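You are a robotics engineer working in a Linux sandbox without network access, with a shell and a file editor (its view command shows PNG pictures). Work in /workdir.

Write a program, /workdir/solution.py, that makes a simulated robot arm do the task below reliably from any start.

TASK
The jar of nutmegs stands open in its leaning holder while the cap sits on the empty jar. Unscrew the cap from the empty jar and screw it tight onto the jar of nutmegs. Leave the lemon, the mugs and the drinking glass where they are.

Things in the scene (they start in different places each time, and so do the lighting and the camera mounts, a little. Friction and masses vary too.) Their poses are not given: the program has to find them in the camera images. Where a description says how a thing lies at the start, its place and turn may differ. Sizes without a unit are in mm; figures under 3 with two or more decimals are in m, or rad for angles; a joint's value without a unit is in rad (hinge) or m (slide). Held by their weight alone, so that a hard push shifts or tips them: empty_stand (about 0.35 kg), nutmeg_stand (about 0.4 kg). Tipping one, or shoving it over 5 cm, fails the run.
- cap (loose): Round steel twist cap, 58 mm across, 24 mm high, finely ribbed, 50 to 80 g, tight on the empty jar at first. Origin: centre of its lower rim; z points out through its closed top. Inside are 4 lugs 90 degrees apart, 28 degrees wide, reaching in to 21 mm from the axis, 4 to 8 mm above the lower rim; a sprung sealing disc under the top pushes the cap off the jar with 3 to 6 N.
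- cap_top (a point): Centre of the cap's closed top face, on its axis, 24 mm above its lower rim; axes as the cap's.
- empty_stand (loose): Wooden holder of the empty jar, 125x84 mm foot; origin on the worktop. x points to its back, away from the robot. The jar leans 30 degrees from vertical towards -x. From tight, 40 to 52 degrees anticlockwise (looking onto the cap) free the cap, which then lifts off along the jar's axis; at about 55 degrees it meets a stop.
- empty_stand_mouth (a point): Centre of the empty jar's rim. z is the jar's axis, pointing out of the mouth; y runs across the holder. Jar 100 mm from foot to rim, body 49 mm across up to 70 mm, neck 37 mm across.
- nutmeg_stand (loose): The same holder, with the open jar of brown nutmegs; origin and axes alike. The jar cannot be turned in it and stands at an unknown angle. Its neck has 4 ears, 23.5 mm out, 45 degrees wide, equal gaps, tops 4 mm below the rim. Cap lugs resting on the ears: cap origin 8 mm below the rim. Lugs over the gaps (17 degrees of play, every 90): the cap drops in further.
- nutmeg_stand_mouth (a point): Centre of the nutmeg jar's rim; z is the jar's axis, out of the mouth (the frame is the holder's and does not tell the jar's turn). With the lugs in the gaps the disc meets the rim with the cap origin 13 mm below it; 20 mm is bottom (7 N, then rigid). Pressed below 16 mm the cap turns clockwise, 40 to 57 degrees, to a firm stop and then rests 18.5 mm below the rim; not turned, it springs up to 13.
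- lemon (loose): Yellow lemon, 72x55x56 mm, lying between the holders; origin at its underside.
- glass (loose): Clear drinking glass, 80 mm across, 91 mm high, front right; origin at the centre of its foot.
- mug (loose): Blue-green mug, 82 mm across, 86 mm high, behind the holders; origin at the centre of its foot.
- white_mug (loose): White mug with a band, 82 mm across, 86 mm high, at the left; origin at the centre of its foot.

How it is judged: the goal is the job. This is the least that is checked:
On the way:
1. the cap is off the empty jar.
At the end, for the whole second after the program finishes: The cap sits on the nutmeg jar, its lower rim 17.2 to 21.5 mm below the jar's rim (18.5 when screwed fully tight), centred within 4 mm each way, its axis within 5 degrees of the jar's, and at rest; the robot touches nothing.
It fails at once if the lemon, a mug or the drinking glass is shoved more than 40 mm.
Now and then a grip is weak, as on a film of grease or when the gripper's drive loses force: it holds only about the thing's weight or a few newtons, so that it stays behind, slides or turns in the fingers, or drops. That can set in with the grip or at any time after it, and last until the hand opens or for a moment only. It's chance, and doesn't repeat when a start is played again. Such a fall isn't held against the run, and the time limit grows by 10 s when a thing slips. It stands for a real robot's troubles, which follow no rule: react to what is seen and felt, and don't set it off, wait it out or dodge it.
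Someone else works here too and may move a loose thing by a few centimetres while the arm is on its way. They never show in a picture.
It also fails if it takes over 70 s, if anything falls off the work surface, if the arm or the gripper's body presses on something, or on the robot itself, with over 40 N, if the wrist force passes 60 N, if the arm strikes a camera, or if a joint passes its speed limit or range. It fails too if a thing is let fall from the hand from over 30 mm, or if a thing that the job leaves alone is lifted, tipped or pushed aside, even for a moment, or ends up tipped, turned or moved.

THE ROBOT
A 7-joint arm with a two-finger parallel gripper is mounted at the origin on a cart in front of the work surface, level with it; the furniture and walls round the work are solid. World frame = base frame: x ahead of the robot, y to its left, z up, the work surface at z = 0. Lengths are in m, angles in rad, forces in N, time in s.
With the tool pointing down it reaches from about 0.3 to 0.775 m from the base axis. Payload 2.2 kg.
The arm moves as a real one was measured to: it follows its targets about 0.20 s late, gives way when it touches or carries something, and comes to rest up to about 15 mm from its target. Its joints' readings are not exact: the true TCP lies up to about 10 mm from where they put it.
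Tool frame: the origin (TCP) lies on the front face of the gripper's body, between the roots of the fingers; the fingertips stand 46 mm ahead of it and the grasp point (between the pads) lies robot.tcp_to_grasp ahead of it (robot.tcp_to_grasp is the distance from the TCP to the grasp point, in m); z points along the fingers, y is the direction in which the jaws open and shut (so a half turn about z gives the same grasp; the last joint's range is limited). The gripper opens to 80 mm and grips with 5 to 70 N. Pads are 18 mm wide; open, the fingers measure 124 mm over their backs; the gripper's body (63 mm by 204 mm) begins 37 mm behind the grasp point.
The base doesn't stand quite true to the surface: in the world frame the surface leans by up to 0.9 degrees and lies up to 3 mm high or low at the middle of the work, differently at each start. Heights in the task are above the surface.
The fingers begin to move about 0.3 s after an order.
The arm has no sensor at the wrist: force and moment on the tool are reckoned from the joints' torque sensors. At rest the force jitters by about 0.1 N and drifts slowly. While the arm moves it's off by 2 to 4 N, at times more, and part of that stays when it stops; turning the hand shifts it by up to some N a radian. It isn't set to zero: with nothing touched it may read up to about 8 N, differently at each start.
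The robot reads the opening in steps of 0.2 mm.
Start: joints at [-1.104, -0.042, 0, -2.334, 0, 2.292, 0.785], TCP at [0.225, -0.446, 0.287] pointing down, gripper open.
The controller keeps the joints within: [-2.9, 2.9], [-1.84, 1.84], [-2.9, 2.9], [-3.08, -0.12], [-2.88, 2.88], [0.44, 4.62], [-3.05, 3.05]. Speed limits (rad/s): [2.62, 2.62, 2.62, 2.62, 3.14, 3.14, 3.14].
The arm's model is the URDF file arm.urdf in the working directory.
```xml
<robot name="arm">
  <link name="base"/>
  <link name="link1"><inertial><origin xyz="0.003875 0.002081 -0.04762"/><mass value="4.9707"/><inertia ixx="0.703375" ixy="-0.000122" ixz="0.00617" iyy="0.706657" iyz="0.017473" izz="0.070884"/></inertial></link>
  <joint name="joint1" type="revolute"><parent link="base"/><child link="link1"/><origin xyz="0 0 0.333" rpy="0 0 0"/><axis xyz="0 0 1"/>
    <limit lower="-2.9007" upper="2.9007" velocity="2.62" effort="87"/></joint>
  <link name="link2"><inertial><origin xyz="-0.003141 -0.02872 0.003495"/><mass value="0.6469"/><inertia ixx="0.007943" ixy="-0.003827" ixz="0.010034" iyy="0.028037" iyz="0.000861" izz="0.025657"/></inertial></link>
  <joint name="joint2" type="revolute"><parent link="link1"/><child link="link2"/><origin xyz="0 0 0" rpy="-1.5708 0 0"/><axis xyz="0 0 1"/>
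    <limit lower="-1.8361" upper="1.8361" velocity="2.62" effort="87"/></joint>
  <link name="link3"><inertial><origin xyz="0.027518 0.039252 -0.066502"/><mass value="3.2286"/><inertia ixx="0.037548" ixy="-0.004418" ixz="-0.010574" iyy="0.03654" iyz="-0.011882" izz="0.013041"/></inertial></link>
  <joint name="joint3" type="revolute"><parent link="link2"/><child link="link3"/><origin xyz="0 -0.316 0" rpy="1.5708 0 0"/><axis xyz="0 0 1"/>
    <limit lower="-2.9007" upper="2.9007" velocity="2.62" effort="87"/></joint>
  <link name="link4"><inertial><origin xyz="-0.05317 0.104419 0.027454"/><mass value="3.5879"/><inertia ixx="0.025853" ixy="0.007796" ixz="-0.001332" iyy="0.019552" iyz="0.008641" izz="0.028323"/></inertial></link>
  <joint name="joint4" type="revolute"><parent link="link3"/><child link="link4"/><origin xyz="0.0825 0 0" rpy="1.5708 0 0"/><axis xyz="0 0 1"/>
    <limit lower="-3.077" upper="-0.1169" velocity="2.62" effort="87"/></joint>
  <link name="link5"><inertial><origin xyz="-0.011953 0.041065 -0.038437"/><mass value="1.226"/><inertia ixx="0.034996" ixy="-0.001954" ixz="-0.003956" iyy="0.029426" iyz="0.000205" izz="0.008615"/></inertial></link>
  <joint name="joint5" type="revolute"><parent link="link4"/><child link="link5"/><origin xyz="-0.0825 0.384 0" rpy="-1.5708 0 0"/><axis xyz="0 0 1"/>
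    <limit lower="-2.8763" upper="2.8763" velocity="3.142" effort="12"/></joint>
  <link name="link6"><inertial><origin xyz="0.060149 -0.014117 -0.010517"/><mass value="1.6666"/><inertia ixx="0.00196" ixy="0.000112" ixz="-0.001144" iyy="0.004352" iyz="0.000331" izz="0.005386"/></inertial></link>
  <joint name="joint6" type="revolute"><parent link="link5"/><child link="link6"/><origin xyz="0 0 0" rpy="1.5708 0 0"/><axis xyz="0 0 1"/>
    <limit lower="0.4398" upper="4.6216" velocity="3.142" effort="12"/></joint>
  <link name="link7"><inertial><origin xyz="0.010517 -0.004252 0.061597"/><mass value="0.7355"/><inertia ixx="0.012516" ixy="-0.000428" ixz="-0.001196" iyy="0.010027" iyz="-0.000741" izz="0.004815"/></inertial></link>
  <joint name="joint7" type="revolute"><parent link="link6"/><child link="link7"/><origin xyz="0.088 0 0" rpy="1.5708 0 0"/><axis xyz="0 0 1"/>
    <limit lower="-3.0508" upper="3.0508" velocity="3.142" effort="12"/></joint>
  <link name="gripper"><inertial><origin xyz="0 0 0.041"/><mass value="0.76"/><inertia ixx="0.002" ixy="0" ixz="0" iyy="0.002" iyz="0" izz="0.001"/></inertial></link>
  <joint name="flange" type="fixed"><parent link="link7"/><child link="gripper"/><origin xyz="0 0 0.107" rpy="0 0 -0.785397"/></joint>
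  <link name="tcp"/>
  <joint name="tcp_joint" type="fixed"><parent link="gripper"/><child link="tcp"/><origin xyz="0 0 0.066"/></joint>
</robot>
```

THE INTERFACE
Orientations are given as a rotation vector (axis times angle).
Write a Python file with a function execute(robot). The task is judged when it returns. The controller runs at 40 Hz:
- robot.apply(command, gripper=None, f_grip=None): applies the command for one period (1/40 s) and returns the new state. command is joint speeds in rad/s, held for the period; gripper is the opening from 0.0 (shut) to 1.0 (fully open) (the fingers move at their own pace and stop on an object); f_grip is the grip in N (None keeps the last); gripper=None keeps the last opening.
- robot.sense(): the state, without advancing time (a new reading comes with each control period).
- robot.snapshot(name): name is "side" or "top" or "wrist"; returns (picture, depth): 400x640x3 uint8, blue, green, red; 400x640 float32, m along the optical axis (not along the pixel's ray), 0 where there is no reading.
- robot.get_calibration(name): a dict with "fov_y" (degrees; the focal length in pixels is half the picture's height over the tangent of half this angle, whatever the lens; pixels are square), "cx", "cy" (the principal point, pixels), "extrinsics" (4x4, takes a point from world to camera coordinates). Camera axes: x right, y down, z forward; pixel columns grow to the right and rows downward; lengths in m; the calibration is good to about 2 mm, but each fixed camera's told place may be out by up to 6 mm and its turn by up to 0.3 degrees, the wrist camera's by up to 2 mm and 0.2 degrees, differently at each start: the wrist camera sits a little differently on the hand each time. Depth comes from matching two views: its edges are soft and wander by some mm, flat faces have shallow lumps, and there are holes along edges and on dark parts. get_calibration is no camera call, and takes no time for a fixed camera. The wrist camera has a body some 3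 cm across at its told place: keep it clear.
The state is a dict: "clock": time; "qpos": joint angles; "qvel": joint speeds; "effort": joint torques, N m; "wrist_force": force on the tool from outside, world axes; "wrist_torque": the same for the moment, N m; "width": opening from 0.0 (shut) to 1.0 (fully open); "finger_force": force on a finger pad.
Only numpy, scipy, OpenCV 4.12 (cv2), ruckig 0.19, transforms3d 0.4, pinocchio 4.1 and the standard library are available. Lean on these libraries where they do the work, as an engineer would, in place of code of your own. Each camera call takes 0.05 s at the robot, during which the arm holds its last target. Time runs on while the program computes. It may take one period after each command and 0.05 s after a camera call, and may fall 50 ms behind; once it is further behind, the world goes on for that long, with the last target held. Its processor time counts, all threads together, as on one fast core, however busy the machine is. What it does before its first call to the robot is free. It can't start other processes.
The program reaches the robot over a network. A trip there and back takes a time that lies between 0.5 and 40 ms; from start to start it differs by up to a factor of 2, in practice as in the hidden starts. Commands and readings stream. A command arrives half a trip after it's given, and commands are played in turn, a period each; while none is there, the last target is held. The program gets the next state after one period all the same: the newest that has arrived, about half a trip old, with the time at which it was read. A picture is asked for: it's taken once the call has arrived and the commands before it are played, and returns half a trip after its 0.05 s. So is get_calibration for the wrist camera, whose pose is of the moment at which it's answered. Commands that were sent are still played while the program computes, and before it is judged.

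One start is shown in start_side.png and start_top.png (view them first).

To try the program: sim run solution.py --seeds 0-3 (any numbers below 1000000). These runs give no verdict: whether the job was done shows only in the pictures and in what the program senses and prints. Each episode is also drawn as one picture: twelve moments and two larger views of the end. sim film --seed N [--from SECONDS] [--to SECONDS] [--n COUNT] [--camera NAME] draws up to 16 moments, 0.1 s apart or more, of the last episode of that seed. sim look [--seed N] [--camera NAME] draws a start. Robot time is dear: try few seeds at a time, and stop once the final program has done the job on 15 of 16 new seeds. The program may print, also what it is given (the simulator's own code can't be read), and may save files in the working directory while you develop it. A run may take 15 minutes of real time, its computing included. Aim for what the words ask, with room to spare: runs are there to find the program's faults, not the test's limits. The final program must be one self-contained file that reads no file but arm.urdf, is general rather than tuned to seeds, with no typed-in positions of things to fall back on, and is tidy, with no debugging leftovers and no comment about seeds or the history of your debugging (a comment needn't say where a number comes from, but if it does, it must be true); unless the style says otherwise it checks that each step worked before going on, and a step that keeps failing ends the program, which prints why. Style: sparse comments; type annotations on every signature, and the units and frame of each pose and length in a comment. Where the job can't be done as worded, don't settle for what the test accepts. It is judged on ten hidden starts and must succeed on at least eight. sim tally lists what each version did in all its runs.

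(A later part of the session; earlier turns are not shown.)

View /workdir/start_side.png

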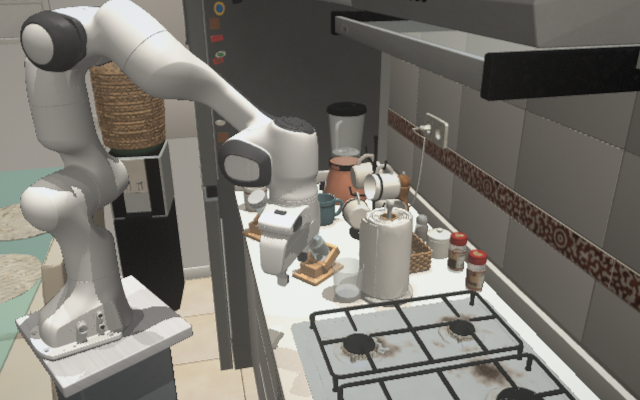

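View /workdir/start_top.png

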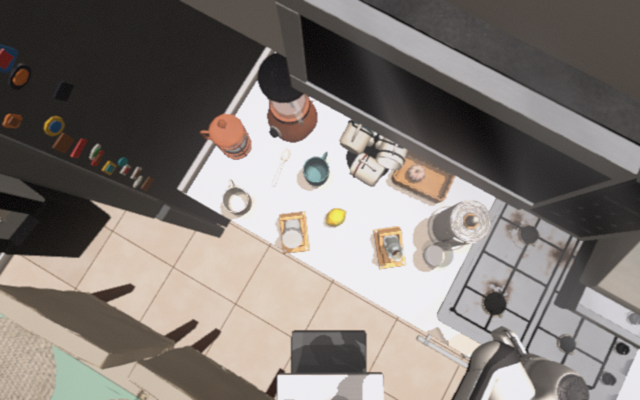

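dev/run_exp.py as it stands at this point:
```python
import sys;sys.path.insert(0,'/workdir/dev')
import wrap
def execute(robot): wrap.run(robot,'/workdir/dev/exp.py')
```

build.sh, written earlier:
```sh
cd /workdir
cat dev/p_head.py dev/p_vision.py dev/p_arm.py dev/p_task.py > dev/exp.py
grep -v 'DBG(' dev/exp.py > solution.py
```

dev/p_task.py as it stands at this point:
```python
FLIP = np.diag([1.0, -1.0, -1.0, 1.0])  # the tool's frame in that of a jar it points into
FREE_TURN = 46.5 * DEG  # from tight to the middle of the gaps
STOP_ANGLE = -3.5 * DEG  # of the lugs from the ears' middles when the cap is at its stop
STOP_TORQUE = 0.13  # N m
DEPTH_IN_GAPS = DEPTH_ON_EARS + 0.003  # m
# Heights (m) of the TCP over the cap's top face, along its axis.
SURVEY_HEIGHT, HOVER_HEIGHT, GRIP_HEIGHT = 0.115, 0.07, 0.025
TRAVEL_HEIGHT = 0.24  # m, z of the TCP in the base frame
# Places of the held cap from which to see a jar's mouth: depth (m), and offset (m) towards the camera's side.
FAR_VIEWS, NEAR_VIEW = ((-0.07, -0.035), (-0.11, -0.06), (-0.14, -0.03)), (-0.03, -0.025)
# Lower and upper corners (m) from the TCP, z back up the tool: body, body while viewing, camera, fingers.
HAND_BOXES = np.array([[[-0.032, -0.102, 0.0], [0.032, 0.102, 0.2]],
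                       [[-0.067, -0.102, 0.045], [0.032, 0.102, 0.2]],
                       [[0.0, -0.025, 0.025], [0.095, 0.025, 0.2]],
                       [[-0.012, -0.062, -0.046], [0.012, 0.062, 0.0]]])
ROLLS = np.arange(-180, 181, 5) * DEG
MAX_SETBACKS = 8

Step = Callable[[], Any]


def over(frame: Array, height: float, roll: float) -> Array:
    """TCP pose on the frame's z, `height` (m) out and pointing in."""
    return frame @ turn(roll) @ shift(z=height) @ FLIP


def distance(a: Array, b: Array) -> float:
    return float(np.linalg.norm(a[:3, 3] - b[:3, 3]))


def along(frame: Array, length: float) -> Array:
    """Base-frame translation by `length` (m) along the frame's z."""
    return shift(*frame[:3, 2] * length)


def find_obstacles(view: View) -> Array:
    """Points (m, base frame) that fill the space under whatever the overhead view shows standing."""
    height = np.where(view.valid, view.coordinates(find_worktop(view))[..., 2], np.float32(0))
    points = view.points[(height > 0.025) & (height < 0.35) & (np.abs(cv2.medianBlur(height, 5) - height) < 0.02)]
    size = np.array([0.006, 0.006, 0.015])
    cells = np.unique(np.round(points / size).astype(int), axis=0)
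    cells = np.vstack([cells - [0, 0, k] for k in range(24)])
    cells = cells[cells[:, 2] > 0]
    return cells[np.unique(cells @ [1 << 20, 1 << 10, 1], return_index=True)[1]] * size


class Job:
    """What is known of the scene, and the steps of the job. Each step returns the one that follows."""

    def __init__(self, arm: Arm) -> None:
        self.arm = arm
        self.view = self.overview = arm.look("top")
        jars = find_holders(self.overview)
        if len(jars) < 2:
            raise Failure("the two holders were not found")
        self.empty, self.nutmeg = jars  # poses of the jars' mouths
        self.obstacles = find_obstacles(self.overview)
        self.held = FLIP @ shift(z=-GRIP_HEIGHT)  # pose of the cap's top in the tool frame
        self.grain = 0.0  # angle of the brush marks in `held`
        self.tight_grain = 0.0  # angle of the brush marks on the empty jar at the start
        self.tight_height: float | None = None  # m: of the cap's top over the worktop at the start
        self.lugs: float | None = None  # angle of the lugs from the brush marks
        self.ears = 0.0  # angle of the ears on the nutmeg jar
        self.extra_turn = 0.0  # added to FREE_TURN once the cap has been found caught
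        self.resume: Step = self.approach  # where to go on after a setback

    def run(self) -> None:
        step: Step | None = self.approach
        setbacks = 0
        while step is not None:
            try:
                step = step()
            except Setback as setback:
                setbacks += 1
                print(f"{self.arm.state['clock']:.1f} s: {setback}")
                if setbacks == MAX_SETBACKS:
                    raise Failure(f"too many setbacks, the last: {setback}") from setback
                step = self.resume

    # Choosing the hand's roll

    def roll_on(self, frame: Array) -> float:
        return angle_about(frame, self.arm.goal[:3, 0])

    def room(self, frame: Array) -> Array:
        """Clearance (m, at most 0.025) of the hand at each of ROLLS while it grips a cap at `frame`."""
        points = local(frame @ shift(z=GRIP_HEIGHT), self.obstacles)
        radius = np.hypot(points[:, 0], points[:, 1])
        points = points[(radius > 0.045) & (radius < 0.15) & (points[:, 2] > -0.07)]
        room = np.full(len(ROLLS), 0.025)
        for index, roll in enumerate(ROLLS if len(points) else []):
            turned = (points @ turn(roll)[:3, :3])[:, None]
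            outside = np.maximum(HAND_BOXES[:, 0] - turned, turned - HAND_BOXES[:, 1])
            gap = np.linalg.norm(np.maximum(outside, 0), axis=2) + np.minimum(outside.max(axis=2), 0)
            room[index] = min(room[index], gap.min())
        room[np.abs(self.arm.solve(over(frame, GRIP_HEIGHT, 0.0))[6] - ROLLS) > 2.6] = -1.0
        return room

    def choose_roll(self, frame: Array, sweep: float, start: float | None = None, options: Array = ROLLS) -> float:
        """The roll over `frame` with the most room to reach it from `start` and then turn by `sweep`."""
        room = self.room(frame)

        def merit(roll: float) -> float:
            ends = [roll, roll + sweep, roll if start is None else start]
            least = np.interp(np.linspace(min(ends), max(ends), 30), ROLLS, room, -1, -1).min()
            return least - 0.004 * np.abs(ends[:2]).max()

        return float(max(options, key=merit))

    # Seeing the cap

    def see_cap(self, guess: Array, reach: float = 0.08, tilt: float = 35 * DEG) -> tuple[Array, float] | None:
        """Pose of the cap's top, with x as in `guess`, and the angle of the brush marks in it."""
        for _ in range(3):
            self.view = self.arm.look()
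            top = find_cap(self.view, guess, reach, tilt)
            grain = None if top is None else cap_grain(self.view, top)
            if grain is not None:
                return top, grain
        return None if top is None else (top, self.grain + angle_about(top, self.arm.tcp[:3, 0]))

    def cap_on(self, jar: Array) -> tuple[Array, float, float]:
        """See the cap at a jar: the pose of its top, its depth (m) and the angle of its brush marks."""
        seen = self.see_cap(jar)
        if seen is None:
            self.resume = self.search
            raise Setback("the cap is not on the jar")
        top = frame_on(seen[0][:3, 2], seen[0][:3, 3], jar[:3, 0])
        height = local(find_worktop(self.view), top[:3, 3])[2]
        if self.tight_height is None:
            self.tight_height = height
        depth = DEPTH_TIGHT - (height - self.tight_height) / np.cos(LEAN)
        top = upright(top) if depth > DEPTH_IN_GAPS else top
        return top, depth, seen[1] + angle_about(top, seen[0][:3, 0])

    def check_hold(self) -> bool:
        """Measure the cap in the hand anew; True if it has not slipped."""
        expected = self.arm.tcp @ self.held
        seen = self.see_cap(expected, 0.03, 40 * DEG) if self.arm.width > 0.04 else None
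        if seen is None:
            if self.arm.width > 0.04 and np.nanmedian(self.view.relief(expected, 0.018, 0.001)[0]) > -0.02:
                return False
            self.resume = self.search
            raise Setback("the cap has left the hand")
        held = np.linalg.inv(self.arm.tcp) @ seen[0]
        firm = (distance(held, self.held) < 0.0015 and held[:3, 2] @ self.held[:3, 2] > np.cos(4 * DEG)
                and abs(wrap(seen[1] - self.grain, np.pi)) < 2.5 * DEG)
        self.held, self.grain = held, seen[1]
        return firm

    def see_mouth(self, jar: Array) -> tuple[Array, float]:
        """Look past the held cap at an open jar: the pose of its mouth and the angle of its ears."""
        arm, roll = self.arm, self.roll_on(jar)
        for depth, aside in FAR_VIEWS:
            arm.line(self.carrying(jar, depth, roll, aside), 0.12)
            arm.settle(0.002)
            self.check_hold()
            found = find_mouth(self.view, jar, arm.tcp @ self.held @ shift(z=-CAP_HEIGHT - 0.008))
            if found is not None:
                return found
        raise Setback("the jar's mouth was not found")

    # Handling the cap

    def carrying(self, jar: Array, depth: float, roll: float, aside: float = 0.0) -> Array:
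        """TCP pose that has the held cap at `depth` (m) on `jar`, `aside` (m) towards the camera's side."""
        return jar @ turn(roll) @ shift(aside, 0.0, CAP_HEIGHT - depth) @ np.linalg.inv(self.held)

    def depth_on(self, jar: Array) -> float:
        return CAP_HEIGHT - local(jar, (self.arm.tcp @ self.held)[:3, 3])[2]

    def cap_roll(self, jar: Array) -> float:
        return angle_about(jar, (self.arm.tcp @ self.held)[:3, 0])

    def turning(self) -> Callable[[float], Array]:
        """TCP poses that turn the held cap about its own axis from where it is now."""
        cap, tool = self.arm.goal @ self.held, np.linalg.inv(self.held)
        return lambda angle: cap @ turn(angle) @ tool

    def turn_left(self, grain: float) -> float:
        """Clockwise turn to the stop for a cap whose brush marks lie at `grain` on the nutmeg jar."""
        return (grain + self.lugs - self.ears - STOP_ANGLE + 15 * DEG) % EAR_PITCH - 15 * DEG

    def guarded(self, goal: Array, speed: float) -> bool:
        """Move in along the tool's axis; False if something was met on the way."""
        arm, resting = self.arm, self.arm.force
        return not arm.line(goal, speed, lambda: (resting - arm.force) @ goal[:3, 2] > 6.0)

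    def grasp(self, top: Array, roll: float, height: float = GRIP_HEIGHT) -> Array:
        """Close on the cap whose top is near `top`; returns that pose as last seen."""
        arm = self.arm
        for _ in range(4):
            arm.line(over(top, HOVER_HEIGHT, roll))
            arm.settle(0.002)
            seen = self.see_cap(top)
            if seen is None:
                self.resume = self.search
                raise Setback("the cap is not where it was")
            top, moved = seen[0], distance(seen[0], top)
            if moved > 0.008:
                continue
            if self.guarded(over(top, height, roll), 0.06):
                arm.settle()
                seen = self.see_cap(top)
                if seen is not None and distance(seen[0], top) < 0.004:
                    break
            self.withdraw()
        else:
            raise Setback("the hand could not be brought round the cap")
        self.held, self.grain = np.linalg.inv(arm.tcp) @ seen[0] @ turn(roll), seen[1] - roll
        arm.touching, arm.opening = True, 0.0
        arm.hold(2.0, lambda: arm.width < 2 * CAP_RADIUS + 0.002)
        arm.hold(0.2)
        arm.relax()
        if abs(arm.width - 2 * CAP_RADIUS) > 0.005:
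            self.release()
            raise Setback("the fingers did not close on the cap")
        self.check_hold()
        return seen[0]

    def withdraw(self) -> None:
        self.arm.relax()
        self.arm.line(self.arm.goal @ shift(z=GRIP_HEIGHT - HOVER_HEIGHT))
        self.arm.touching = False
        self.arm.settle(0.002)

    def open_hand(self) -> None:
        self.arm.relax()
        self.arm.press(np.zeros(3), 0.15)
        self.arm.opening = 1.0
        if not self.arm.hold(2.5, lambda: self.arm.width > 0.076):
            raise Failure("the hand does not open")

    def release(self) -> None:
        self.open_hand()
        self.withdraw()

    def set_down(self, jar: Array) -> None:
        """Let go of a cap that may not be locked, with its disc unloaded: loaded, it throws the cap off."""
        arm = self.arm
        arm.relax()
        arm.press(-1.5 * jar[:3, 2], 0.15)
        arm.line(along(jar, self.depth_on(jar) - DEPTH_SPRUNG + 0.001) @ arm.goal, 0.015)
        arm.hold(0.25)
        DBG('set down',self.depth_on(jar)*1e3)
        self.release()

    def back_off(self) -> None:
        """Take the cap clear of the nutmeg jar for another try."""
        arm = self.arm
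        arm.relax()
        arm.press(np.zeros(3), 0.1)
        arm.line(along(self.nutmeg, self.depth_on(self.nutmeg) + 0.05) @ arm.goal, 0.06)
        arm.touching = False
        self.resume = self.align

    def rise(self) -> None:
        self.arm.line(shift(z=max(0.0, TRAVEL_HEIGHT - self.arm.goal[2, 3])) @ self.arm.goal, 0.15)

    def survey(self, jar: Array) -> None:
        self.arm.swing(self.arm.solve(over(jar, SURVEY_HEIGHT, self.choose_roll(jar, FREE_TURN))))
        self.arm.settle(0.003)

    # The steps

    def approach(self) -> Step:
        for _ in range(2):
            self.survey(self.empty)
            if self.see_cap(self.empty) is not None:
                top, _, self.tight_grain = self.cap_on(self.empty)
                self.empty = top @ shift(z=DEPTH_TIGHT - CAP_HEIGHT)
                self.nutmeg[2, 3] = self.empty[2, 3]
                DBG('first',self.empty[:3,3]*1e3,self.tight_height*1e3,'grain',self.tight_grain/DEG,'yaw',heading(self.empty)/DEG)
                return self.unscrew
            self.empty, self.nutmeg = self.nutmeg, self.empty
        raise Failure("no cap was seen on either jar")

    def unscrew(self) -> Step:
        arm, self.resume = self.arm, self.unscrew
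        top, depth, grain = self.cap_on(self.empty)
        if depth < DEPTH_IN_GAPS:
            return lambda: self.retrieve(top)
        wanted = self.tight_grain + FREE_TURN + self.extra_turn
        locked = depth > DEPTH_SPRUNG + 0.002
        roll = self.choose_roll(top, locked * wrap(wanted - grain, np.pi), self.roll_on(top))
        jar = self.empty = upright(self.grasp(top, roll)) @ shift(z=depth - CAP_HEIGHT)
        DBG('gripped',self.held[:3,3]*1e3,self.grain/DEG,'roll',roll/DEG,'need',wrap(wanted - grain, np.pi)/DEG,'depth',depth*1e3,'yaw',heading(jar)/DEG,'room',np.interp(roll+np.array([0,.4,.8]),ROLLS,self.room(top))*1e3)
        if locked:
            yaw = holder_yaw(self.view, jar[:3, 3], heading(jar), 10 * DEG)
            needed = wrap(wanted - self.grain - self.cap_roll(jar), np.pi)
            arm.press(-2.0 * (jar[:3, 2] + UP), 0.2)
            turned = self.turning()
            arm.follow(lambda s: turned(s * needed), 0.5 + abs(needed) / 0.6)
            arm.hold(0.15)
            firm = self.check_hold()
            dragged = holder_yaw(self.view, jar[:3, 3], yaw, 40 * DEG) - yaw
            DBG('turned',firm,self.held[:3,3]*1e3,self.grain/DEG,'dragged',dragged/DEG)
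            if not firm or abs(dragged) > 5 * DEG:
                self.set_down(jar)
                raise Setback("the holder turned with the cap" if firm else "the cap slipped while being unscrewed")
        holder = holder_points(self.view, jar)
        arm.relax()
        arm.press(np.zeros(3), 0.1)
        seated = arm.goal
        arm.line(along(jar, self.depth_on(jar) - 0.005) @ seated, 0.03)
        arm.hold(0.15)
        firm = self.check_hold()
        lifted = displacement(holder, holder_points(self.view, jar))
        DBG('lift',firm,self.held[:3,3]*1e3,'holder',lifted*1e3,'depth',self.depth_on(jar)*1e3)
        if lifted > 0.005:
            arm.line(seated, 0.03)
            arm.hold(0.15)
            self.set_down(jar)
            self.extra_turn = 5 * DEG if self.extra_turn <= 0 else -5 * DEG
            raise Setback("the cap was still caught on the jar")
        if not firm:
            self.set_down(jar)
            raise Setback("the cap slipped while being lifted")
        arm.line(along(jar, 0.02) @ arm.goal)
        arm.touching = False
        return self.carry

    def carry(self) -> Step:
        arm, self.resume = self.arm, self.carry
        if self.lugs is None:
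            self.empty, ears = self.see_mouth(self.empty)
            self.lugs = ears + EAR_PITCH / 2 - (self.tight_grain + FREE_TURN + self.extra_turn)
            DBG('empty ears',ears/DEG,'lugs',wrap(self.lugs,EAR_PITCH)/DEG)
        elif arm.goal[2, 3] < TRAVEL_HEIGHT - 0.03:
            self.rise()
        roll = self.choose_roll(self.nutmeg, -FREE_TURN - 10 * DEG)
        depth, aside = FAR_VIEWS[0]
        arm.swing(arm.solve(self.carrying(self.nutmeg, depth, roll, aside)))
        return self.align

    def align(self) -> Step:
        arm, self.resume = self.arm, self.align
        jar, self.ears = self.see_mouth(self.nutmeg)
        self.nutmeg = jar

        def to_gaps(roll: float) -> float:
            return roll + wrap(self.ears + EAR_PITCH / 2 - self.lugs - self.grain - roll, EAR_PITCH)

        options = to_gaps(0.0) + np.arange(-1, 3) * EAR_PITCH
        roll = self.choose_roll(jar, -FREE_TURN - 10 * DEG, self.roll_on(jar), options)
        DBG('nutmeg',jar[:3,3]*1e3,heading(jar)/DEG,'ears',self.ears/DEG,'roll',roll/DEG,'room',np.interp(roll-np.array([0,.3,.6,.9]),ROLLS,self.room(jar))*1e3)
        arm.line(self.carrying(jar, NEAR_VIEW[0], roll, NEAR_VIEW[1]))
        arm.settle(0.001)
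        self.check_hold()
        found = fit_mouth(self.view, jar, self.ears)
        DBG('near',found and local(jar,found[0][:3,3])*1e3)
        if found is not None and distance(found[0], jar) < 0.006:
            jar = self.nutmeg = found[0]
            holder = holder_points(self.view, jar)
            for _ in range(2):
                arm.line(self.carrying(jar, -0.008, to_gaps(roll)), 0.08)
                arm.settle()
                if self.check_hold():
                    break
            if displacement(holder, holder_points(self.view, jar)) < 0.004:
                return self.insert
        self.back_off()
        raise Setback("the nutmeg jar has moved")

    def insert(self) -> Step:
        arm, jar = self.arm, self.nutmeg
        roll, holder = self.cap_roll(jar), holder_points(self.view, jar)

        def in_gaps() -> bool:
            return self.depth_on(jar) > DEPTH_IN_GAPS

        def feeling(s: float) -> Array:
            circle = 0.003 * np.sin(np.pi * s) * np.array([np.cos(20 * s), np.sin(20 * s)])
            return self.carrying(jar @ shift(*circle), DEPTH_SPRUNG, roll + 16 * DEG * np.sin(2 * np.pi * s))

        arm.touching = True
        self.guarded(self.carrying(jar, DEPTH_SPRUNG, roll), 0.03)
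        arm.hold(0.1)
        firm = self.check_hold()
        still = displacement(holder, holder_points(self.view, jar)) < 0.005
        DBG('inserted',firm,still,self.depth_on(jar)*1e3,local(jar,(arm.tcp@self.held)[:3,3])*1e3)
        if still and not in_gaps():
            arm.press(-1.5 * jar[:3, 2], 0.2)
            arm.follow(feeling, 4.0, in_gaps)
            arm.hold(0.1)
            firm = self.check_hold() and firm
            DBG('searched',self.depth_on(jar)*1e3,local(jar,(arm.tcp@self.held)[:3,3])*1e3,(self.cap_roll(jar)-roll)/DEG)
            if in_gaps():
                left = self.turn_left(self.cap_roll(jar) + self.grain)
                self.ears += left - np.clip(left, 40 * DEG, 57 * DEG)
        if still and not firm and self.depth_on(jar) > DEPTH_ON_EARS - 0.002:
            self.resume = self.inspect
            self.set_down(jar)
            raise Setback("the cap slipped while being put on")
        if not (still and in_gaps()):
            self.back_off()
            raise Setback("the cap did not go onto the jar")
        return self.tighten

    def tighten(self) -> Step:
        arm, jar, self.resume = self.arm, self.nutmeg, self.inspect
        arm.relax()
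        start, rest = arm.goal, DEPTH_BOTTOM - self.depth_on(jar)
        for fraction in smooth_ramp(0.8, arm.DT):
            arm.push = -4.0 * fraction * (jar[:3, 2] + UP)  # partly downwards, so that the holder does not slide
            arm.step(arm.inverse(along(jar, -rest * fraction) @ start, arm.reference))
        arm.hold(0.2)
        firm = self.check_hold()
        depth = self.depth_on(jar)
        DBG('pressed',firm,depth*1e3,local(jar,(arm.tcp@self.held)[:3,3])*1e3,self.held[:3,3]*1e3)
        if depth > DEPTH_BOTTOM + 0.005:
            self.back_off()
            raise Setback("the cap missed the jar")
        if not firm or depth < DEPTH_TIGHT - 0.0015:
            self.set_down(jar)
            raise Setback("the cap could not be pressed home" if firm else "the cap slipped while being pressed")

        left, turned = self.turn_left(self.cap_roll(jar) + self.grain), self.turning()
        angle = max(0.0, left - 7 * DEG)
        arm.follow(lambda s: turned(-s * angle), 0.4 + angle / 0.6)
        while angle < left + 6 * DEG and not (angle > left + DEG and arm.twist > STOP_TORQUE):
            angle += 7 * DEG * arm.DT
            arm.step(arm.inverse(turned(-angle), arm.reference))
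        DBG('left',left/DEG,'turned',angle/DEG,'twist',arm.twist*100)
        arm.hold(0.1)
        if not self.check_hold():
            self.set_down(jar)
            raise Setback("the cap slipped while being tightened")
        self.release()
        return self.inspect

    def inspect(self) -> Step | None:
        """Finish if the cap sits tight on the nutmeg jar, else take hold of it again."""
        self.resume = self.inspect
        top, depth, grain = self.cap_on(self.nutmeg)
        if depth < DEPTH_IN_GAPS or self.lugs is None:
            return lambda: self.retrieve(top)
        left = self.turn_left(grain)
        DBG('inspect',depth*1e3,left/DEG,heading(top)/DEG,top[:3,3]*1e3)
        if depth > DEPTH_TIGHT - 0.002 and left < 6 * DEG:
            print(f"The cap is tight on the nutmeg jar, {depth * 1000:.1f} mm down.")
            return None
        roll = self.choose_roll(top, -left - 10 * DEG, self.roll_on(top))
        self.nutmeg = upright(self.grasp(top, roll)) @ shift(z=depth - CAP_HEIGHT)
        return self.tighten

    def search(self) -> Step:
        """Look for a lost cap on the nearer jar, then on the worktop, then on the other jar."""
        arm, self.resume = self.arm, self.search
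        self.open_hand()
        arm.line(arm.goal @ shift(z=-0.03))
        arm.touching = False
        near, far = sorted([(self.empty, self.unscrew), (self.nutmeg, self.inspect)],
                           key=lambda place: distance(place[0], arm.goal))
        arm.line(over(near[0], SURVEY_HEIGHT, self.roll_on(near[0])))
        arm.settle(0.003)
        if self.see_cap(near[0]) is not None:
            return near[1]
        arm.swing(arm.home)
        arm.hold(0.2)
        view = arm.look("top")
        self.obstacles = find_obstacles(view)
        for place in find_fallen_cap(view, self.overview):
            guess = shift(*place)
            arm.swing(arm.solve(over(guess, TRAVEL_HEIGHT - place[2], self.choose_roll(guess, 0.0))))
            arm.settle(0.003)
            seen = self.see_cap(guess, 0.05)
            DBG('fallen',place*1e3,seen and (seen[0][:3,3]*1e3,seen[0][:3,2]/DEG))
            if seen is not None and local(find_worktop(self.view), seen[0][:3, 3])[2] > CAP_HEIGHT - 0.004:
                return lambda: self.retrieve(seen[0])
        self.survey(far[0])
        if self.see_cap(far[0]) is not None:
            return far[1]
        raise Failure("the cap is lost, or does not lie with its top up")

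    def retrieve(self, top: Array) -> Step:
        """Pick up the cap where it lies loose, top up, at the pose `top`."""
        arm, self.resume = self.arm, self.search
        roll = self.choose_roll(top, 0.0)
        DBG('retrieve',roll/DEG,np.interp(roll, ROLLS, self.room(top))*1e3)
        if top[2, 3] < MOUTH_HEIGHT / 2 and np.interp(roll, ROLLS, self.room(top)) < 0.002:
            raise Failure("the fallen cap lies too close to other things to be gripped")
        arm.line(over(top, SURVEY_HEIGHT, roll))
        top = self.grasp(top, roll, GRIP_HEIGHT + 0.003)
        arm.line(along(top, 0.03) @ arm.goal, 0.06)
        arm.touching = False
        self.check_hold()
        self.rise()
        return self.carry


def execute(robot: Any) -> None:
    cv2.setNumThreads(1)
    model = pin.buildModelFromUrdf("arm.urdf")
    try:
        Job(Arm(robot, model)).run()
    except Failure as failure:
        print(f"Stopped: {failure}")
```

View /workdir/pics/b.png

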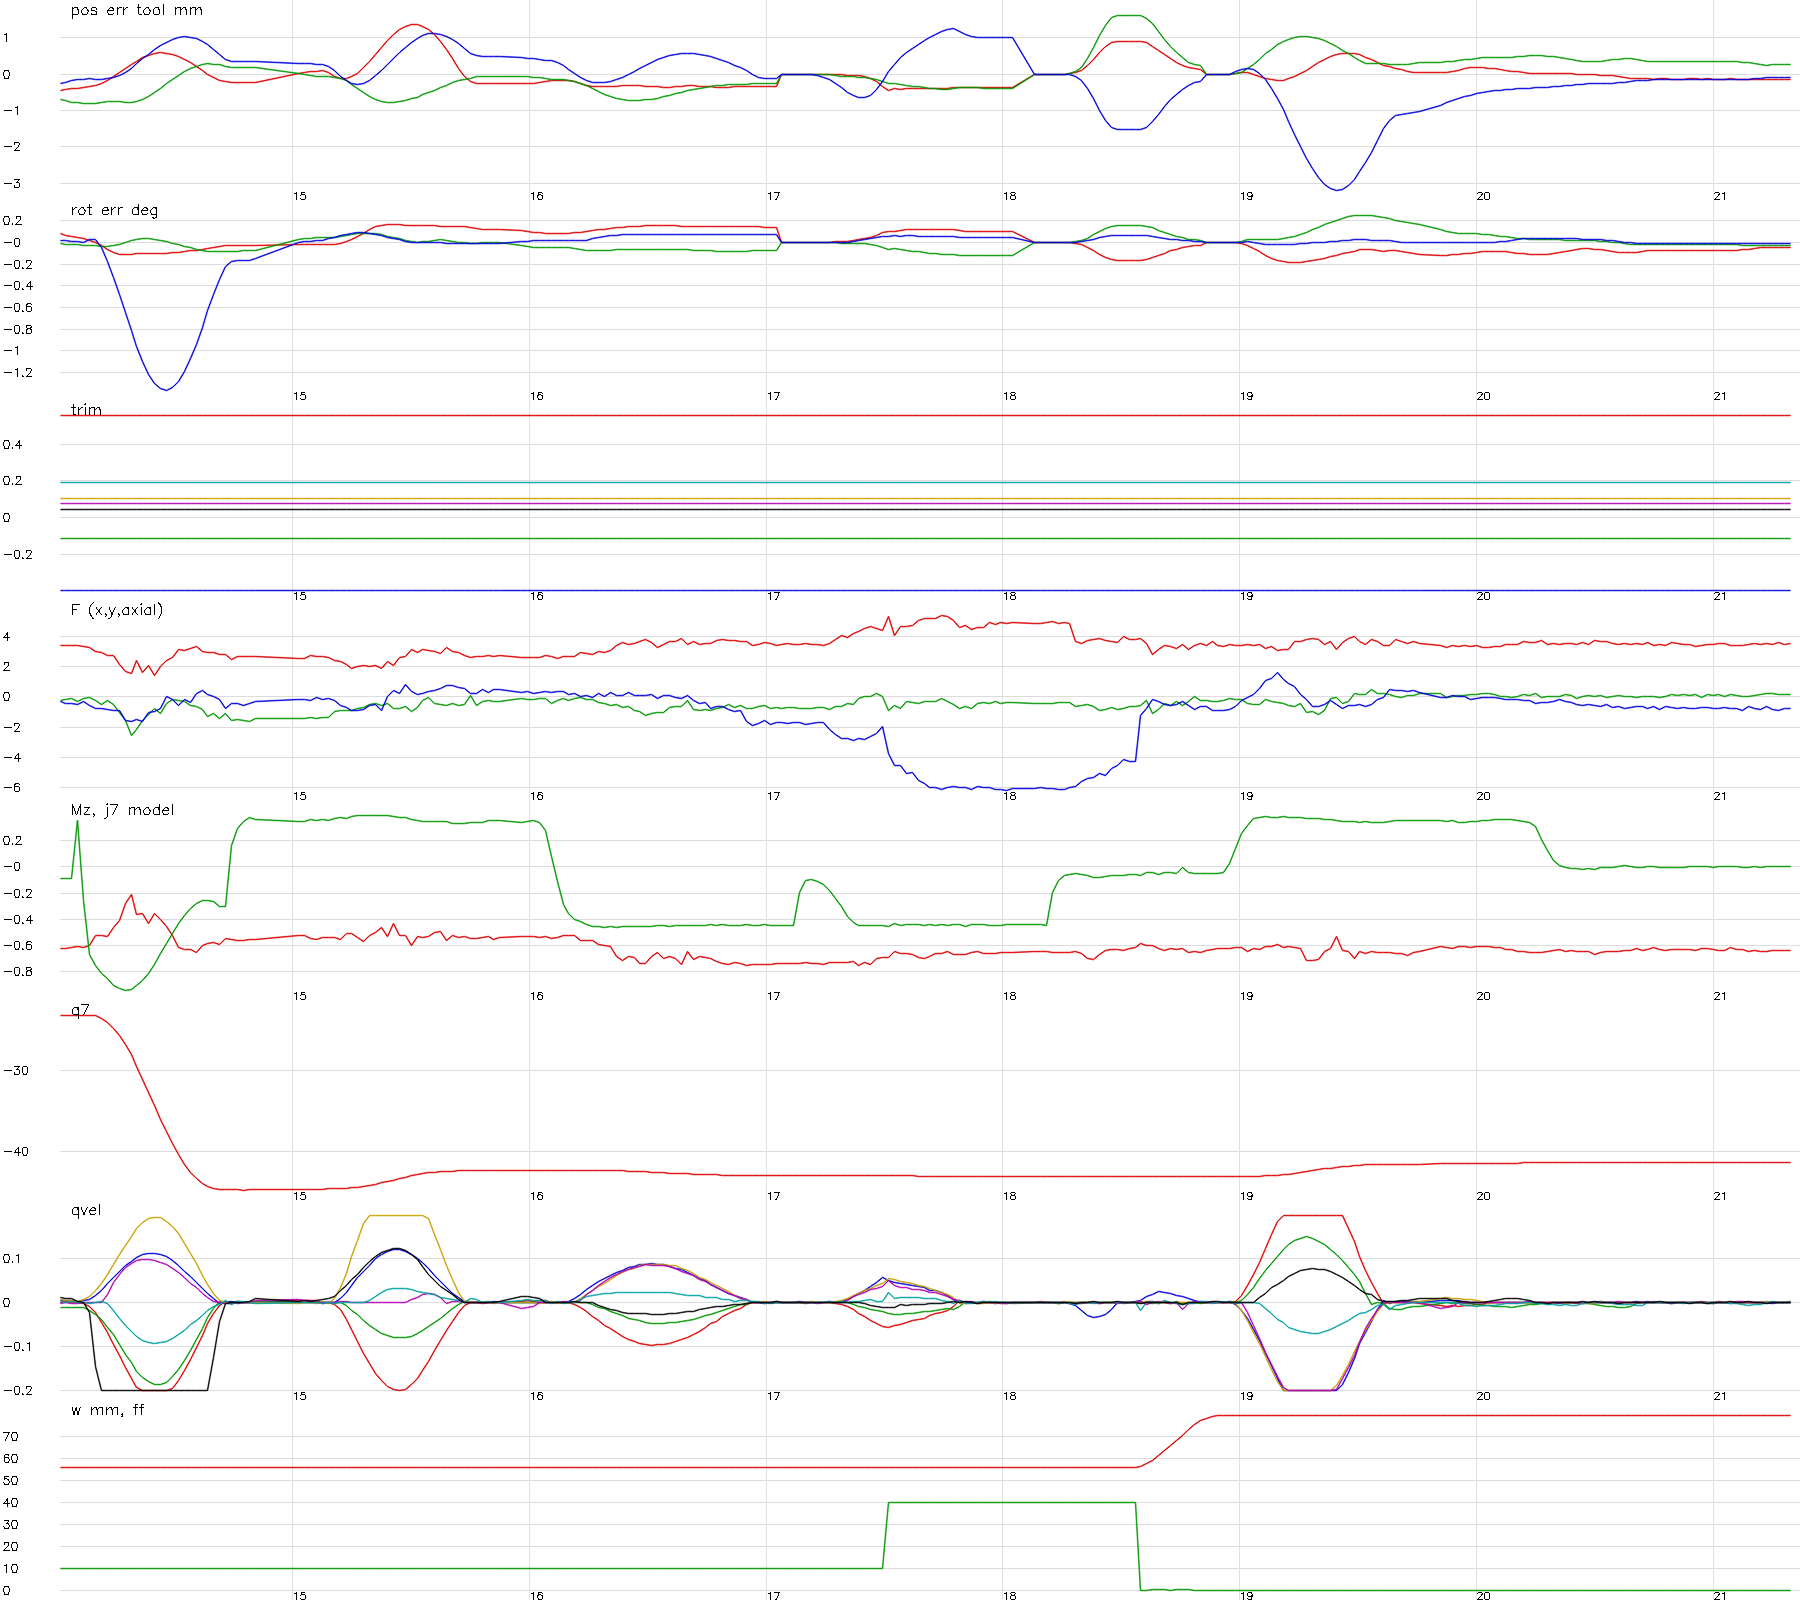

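```bash
cd /workdir; python3 - <<'E'
s=open('dev/p_task.py').read()
s=s.replace('''True if it has not slipped."""''','''True if it has not slipped and the grip has its force."""''').replace("        return firm\n",'        return firm and self.arm.state["finger_force"] > self.arm.grip / 2\n')
open('dev/p_task.py','w').write(s)
import pickle,glob,numpy as np
for f in sorted(glob.glob('data/r_*')):
    log,_=pickle.load(open(f,'rb'));w=[(round(l['clock'],1),round(l['finger_force'],1)) for l in log if l['width']<.73 and 1<l['finger_force']<38]
    if len(w)>3:print(f,w[0],w[-1])
E
sh dev/build.sh; sim run dev/run_exp.py --seeds 14-21 | grep -v drawn
```

```text
data/r_23506048.pkl (6.8, 2.1) (17.5, 9.9)
seed 14: ran (24.17 s, 0.7 s of it while the program computed)
  peaks (forces smoothed over 0.04 s; joint_speed as a share of its limit): {'wrist_N': 8.21, 'joint_speed': 0.61}
  printed:
     2.9 first [ 553.4 -138.3  130.3] 132.4 grain 3.3 yaw 12.1
     6.2 gripped [ 0.6  0.8 25.1] 54.0 roll -50.0 need 46.8 depth 18.5 yaw 12.3 room [24.9 25.  24.7]
     8.5 turned True [ 0.6  0.8 25.1] 54.0 dragged 0.0
     9.7 lift True [ 0.5  0.9 25.1] holder 1.7 depth 6.0
     11.3 empty ears -20.1 lugs -24.9
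     13.2 nutmeg [649.9   2.  130. ] 10.1 ears 1.5 roll 17.4 room [25.   7.2  4.5 12.4]
     14.8 near [-0.3  0.7  0. ]
     17.1 inserted True True 12.8 [-0.1  0.1 11.2]
     18.1 pressed True 20.1 [-0.1  0.3  3.9] [ 0.5  0.7 25.1]
     20.9 left 48.5 turned 49.6 twist 16.4
     22.8 inspect 19.1 0.7 8.8 [648.1   1.7 135.4]
    The cap is tight on the nutmeg jar, 19.1 mm down.
    LOG data/r_23793641.pkl
seed 15: ran (25.17 s, 0.72 s of it while the program computed)
  peaks (forces smoothed over 0.04 s; joint_speed as a share of its limit): {'wrist_N': 7.9, 'joint_speed': 0.6}
  printed:
     4.0 first [ 523.6 -134.7  128.9] 132.5 grain 0.8 yaw -21.5
     7.3 gripped [ 0.5 -1.3 25.5] 22.5 roll -25.0 need 46.3 depth 18.5 yaw -21.5 room [25. 25. 25.]
     9.8 turned True [ 1.3 -1.8 25.1] 21.0 dragged 0.0
     10.9 lift True [ 1.3 -1.8 25.1] holder 1.3 depth 6.1
     12.6 empty ears -21.8 lugs -24.1
     13.9 nutmeg [556.3  44.8 129.5] -13.7 ears 18.1 roll -23.8 room [25. 25. 25. 19.]
     15.4 near [ 1.6 -0.1  0.4]
     18.1 inserted True True 13.1 [-0.3 -0.3 10.9]
     19.1 pressed True 20.4 [-0.3 -0.2  3.6] [ 1.3 -1.6 25.1]
     21.9 left 48.4 turned 49.4 twist 14.0
     23.8 inspect 19.6 1.3 -15.8 [555.7  43.1 135.4]
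    The cap is tight on the nutmeg jar, 19.6 mm down.
    LOG data/r_23809626.pkl
seed 16: ran (31.54 s, 0.83 s of it while the program computed)
  peaks (forces smoothed over 0.04 s; joint_speed as a share of its limit): {'wrist_N': 8.53, 'joint_speed': 0.61}; upsets: ['nutmeg_stand was moved 20 mm at 1.6 s']
  printed:
     3.2 first [653.   19.3 134.2] 132.2 grain 3.7 yaw 21.3
     6.5 gripped [ 0.6 -1.2 25.4] 28.4 roll -25.0 need 46.7 depth 18.7 yaw 21.5 room [22.8 25.  24.7]
     8.9 turned False [ 4.2 -0.6 21.9] 17.6 dragged -2.5
     10.0 set down 16.6
    11.7 s: the cap slipped while being unscrewed
     14.9 gripped [ 0.7 -0.  25.2] 45.8 roll -5.0 need 9.7 depth 16.3 yaw 20.1 room [25.  25.  17.6]
     16.2 turned True [ 0.7 -0.1 25.2] 45.8 dragged 0.0
     17.2 lift True [ 0.7 -0.1 25.2] holder 0.7 depth 6.1
     18.9 empty ears -19.4 lugs -24.5
     20.6 nutmeg [483.4 -89.3 133.6] -6.4 ears -1.7 roll 22.1 room [24.9 25.  20.6 10.8]
     21.8 near [0.3 0.5 0.3]
     24.1 inserted True True 13.0 [-0.3 -0.1 11. ]
     25.2 pressed True 20.2 [-0.4  0.   3.8] [ 0.7 -0.  25.2]
     28.0 left 48.0 turned 49.1 twist 17.6
     30.1 inspect 19.2 1.8 -7.4 [481.3 -89.1 139.7]
    The cap is tight on the nutmeg jar, 19.2 mm down.
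    LOG data/r_23830535.pkl
seed 17: ran (23.42 s, 0.68 s of it while the program computed)
  peaks (forces smoothed over 0.04 s; joint_speed as a share of its limit): {'wrist_N': 7.66, 'joint_speed': 0.56}
  printed:
     3.0 first [508.3 -60.3 132.1] 132.3 grain 1.2 yaw 16.8
     6.2 gripped [ 0.5 -0.2 25.3] 41.6 roll -40.0 need 46.4 depth 18.6 yaw 16.8 room [22.9 25.  21.8]
     8.5 turned True [ 0.5 -0.3 25.2] 41.6 dragged 0.0
     9.7 lift True [ 0.5 -0.3 25.3] holder 1.4 depth 6.1
     11.3 empty ears -22.3 lugs -25.0
     12.8 nutmeg [602.7 135.7 135.8] -3.8 ears 22.4 roll 50.8 room [24. 25. 25. 25.]
     14.0 near [-1.2 -0.1  0.1]
     16.3 inserted True True 13.1 [-0.4 -0.2 10.9]
     17.4 pressed True 20.3 [-0.6 -0.   3.7] [ 0.5 -0.4 25.3]
     20.1 left 48.1 turned 49.2 twist 19.3
     22.0 inspect 18.9 1.0 -5.0 [600.3 134.4 141.3]
    The cap is tight on the nutmeg jar, 18.9 mm down.
    LOG data/r_23797600.pkl
seed 18: ran (23.75 s, 0.71 s of it while the program computed)
  peaks (forces smoothed over 0.04 s; joint_speed as a share of its limit): {'wrist_N': 8.24, 'joint_speed': 0.57}; upsets: ['nutmeg_stand was moved 35 mm at 12.3 s']
  printed:
     3.1 first [560.6 138.8 134.6] 131.9 grain 1.8 yaw 1.2
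     6.3 gripped [-0.4  0.5 25.4] 27.0 roll -25.0 need 46.4 depth 18.4 yaw 1.1 room [25. 25. 25.]
     8.7 turned True [-0.5  0.5 25.3] 26.6 dragged 0.0
     9.8 lift True [-0.4  0.4 25.4] holder 1.6 depth 5.9
     11.5 empty ears -21.5 lugs -24.8
     12.9 nutmeg [622.3 -38.5 133.4] -13.6 ears 15.2 roll 58.0 room [16.2 24.8 25.  18.5]
     14.3 near [0.5 0.1 0.1]
     16.7 inserted True True 12.9 [-0.4 -0.  11.1]
     17.7 pressed True 20.3 [-0.6  0.2  3.7] [-0.4  0.3 25.3]
     20.5 left 48.5 turned 49.5 twist 19.0
     22.3 inspect 19.0 0.6 -14.4 [620.8 -38.3 139.1]
    The cap is tight on the nutmeg jar, 19.0 mm down.
    LOG data/r_23836052.pkl
seed 19: ran (23.62 s, 0.62 s of it while the program computed)
  peaks (forces smoothed over 0.04 s; joint_speed as a share of its limit): {'wrist_N': 8.12, 'joint_speed': 0.57}
  printed:
     3.1 first [565.3 157.  133.7] 132.1 grain 1.5 yaw 0.5
     6.2 gripped [-0.4 -0.8 25.3] 41.2 roll -40.0 need 46.9 depth 18.8 yaw 0.5 room [25.  25.  24.9]
     8.6 turned True [-0.4 -0.9 25.2] 41.2 dragged 0.0
     9.7 lift True [-0.4 -0.8 25.3] holder 1.9 depth 6.1
     11.4 empty ears -21.8 lugs -24.8
     13.2 nutmeg [ 587.2 -121.6  129. ] -12.6 ears -11.5 roll 17.0 room [25. 25. 25. 25.]
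     14.3 near [-0.3  0.5 -0. ]
     16.5 inserted True True 13.0 [-0.6  0.  11. ]
     17.6 pressed True 20.3 [-0.8  0.1  3.7] [-0.5 -0.9 25.2]
     20.4 left 48.9 turned 49.9 twist 18.9
     22.3 inspect 19.5 2.7 -15.8 [ 584.7 -121.2  134.4]
    The cap is tight on the nutmeg jar, 19.5 mm down.
    LOG data/r_23839228.pkl
seed 20: ran (24.07 s, 0.64 s of it while the program computed)
  peaks (forces smoothed over 0.04 s; joint_speed as a share of its limit): {'wrist_N': 8.78, 'joint_speed': 0.58}; upsets: ['nutmeg_stand was moved 26 mm at 12.0 s']
  printed:
     2.9 first [551.2 110.  130.1] 132.8 grain 3.8 yaw 11.3
     6.2 gripped [ 0.4  0.5 25. ] 28.9 roll -25.0 need 46.7 depth 18.6 yaw 11.5 room [21.6 25.  23.5]
     8.5 turned True [ 0.4  0.4 25. ] 28.9 dragged 0.0
     9.7 lift True [ 0.4  0.4 25. ] holder 1.8 depth 6.1
     11.3 empty ears -19.6 lugs -24.9
     13.2 nutmeg [ 452.3 -205.7  129.3] -0.9 ears 31.9 roll -17.1 room [21.3 23.3 24.5 14.3]
     14.7 near [1.1 0.5 0.1]
     17.0 inserted True True 12.7 [-0.3  0.1 11.3]
     18.0 pressed True 19.9 [-0.3  0.2  4.1] [ 0.3  0.5 24.9]
     20.8 left 48.7 turned 49.8 twist 13.0
     22.7 inspect 19.3 1.5 -3.6 [ 450.7 -205.   134.9]
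    The cap is tight on the nutmeg jar, 19.3 mm down.
    LOG data/r_23848820.pkl
seed 21: ran (24.42 s, 0.63 s of it while the program computed)
  peaks (forces smoothed over 0.04 s; joint_speed as a share of its limit): {'wrist_N': 8.34, 'joint_speed': 0.57}
  printed:
     3.8 first [ 444.8 -185.   137.4] 132.0 grain 3.3 yaw 10.0
     7.2 gripped [ 0.8  0.2 25.4] 28.5 roll -25.0 need 46.3 depth 18.4 yaw 10.2 room [24.9 25.  25. ]
     9.5 turned True [ 0.7  0.1 25.4] 28.5 dragged 0.0
     10.6 lift True [ 0.8  0.  25.4] holder 1.2 depth 6.0
     12.2 empty ears -20.0 lugs -24.8
     13.7 nutmeg [644.8  77.7 133.8] 6.5 ears -39.8 roll 1.4 room [25. 25. 25. 25.]
     15.0 near [ 0.1  0.5 -0.1]
     17.4 inserted True True 13.0 [-0.5 -0.  11. ]
     18.4 pressed True 20.3 [-0.8  0.   3.7] [ 0.7  0.2 25.4]
     21.2 left 48.5 turned 49.5 twist 17.3
     23.0 inspect 19.5 2.6 3.4 [642.6  76.8 138.6]
    The cap is tight on the nutmeg jar, 19.5 mm down.
    LOG data/r_23869040.pkl
8 run
```

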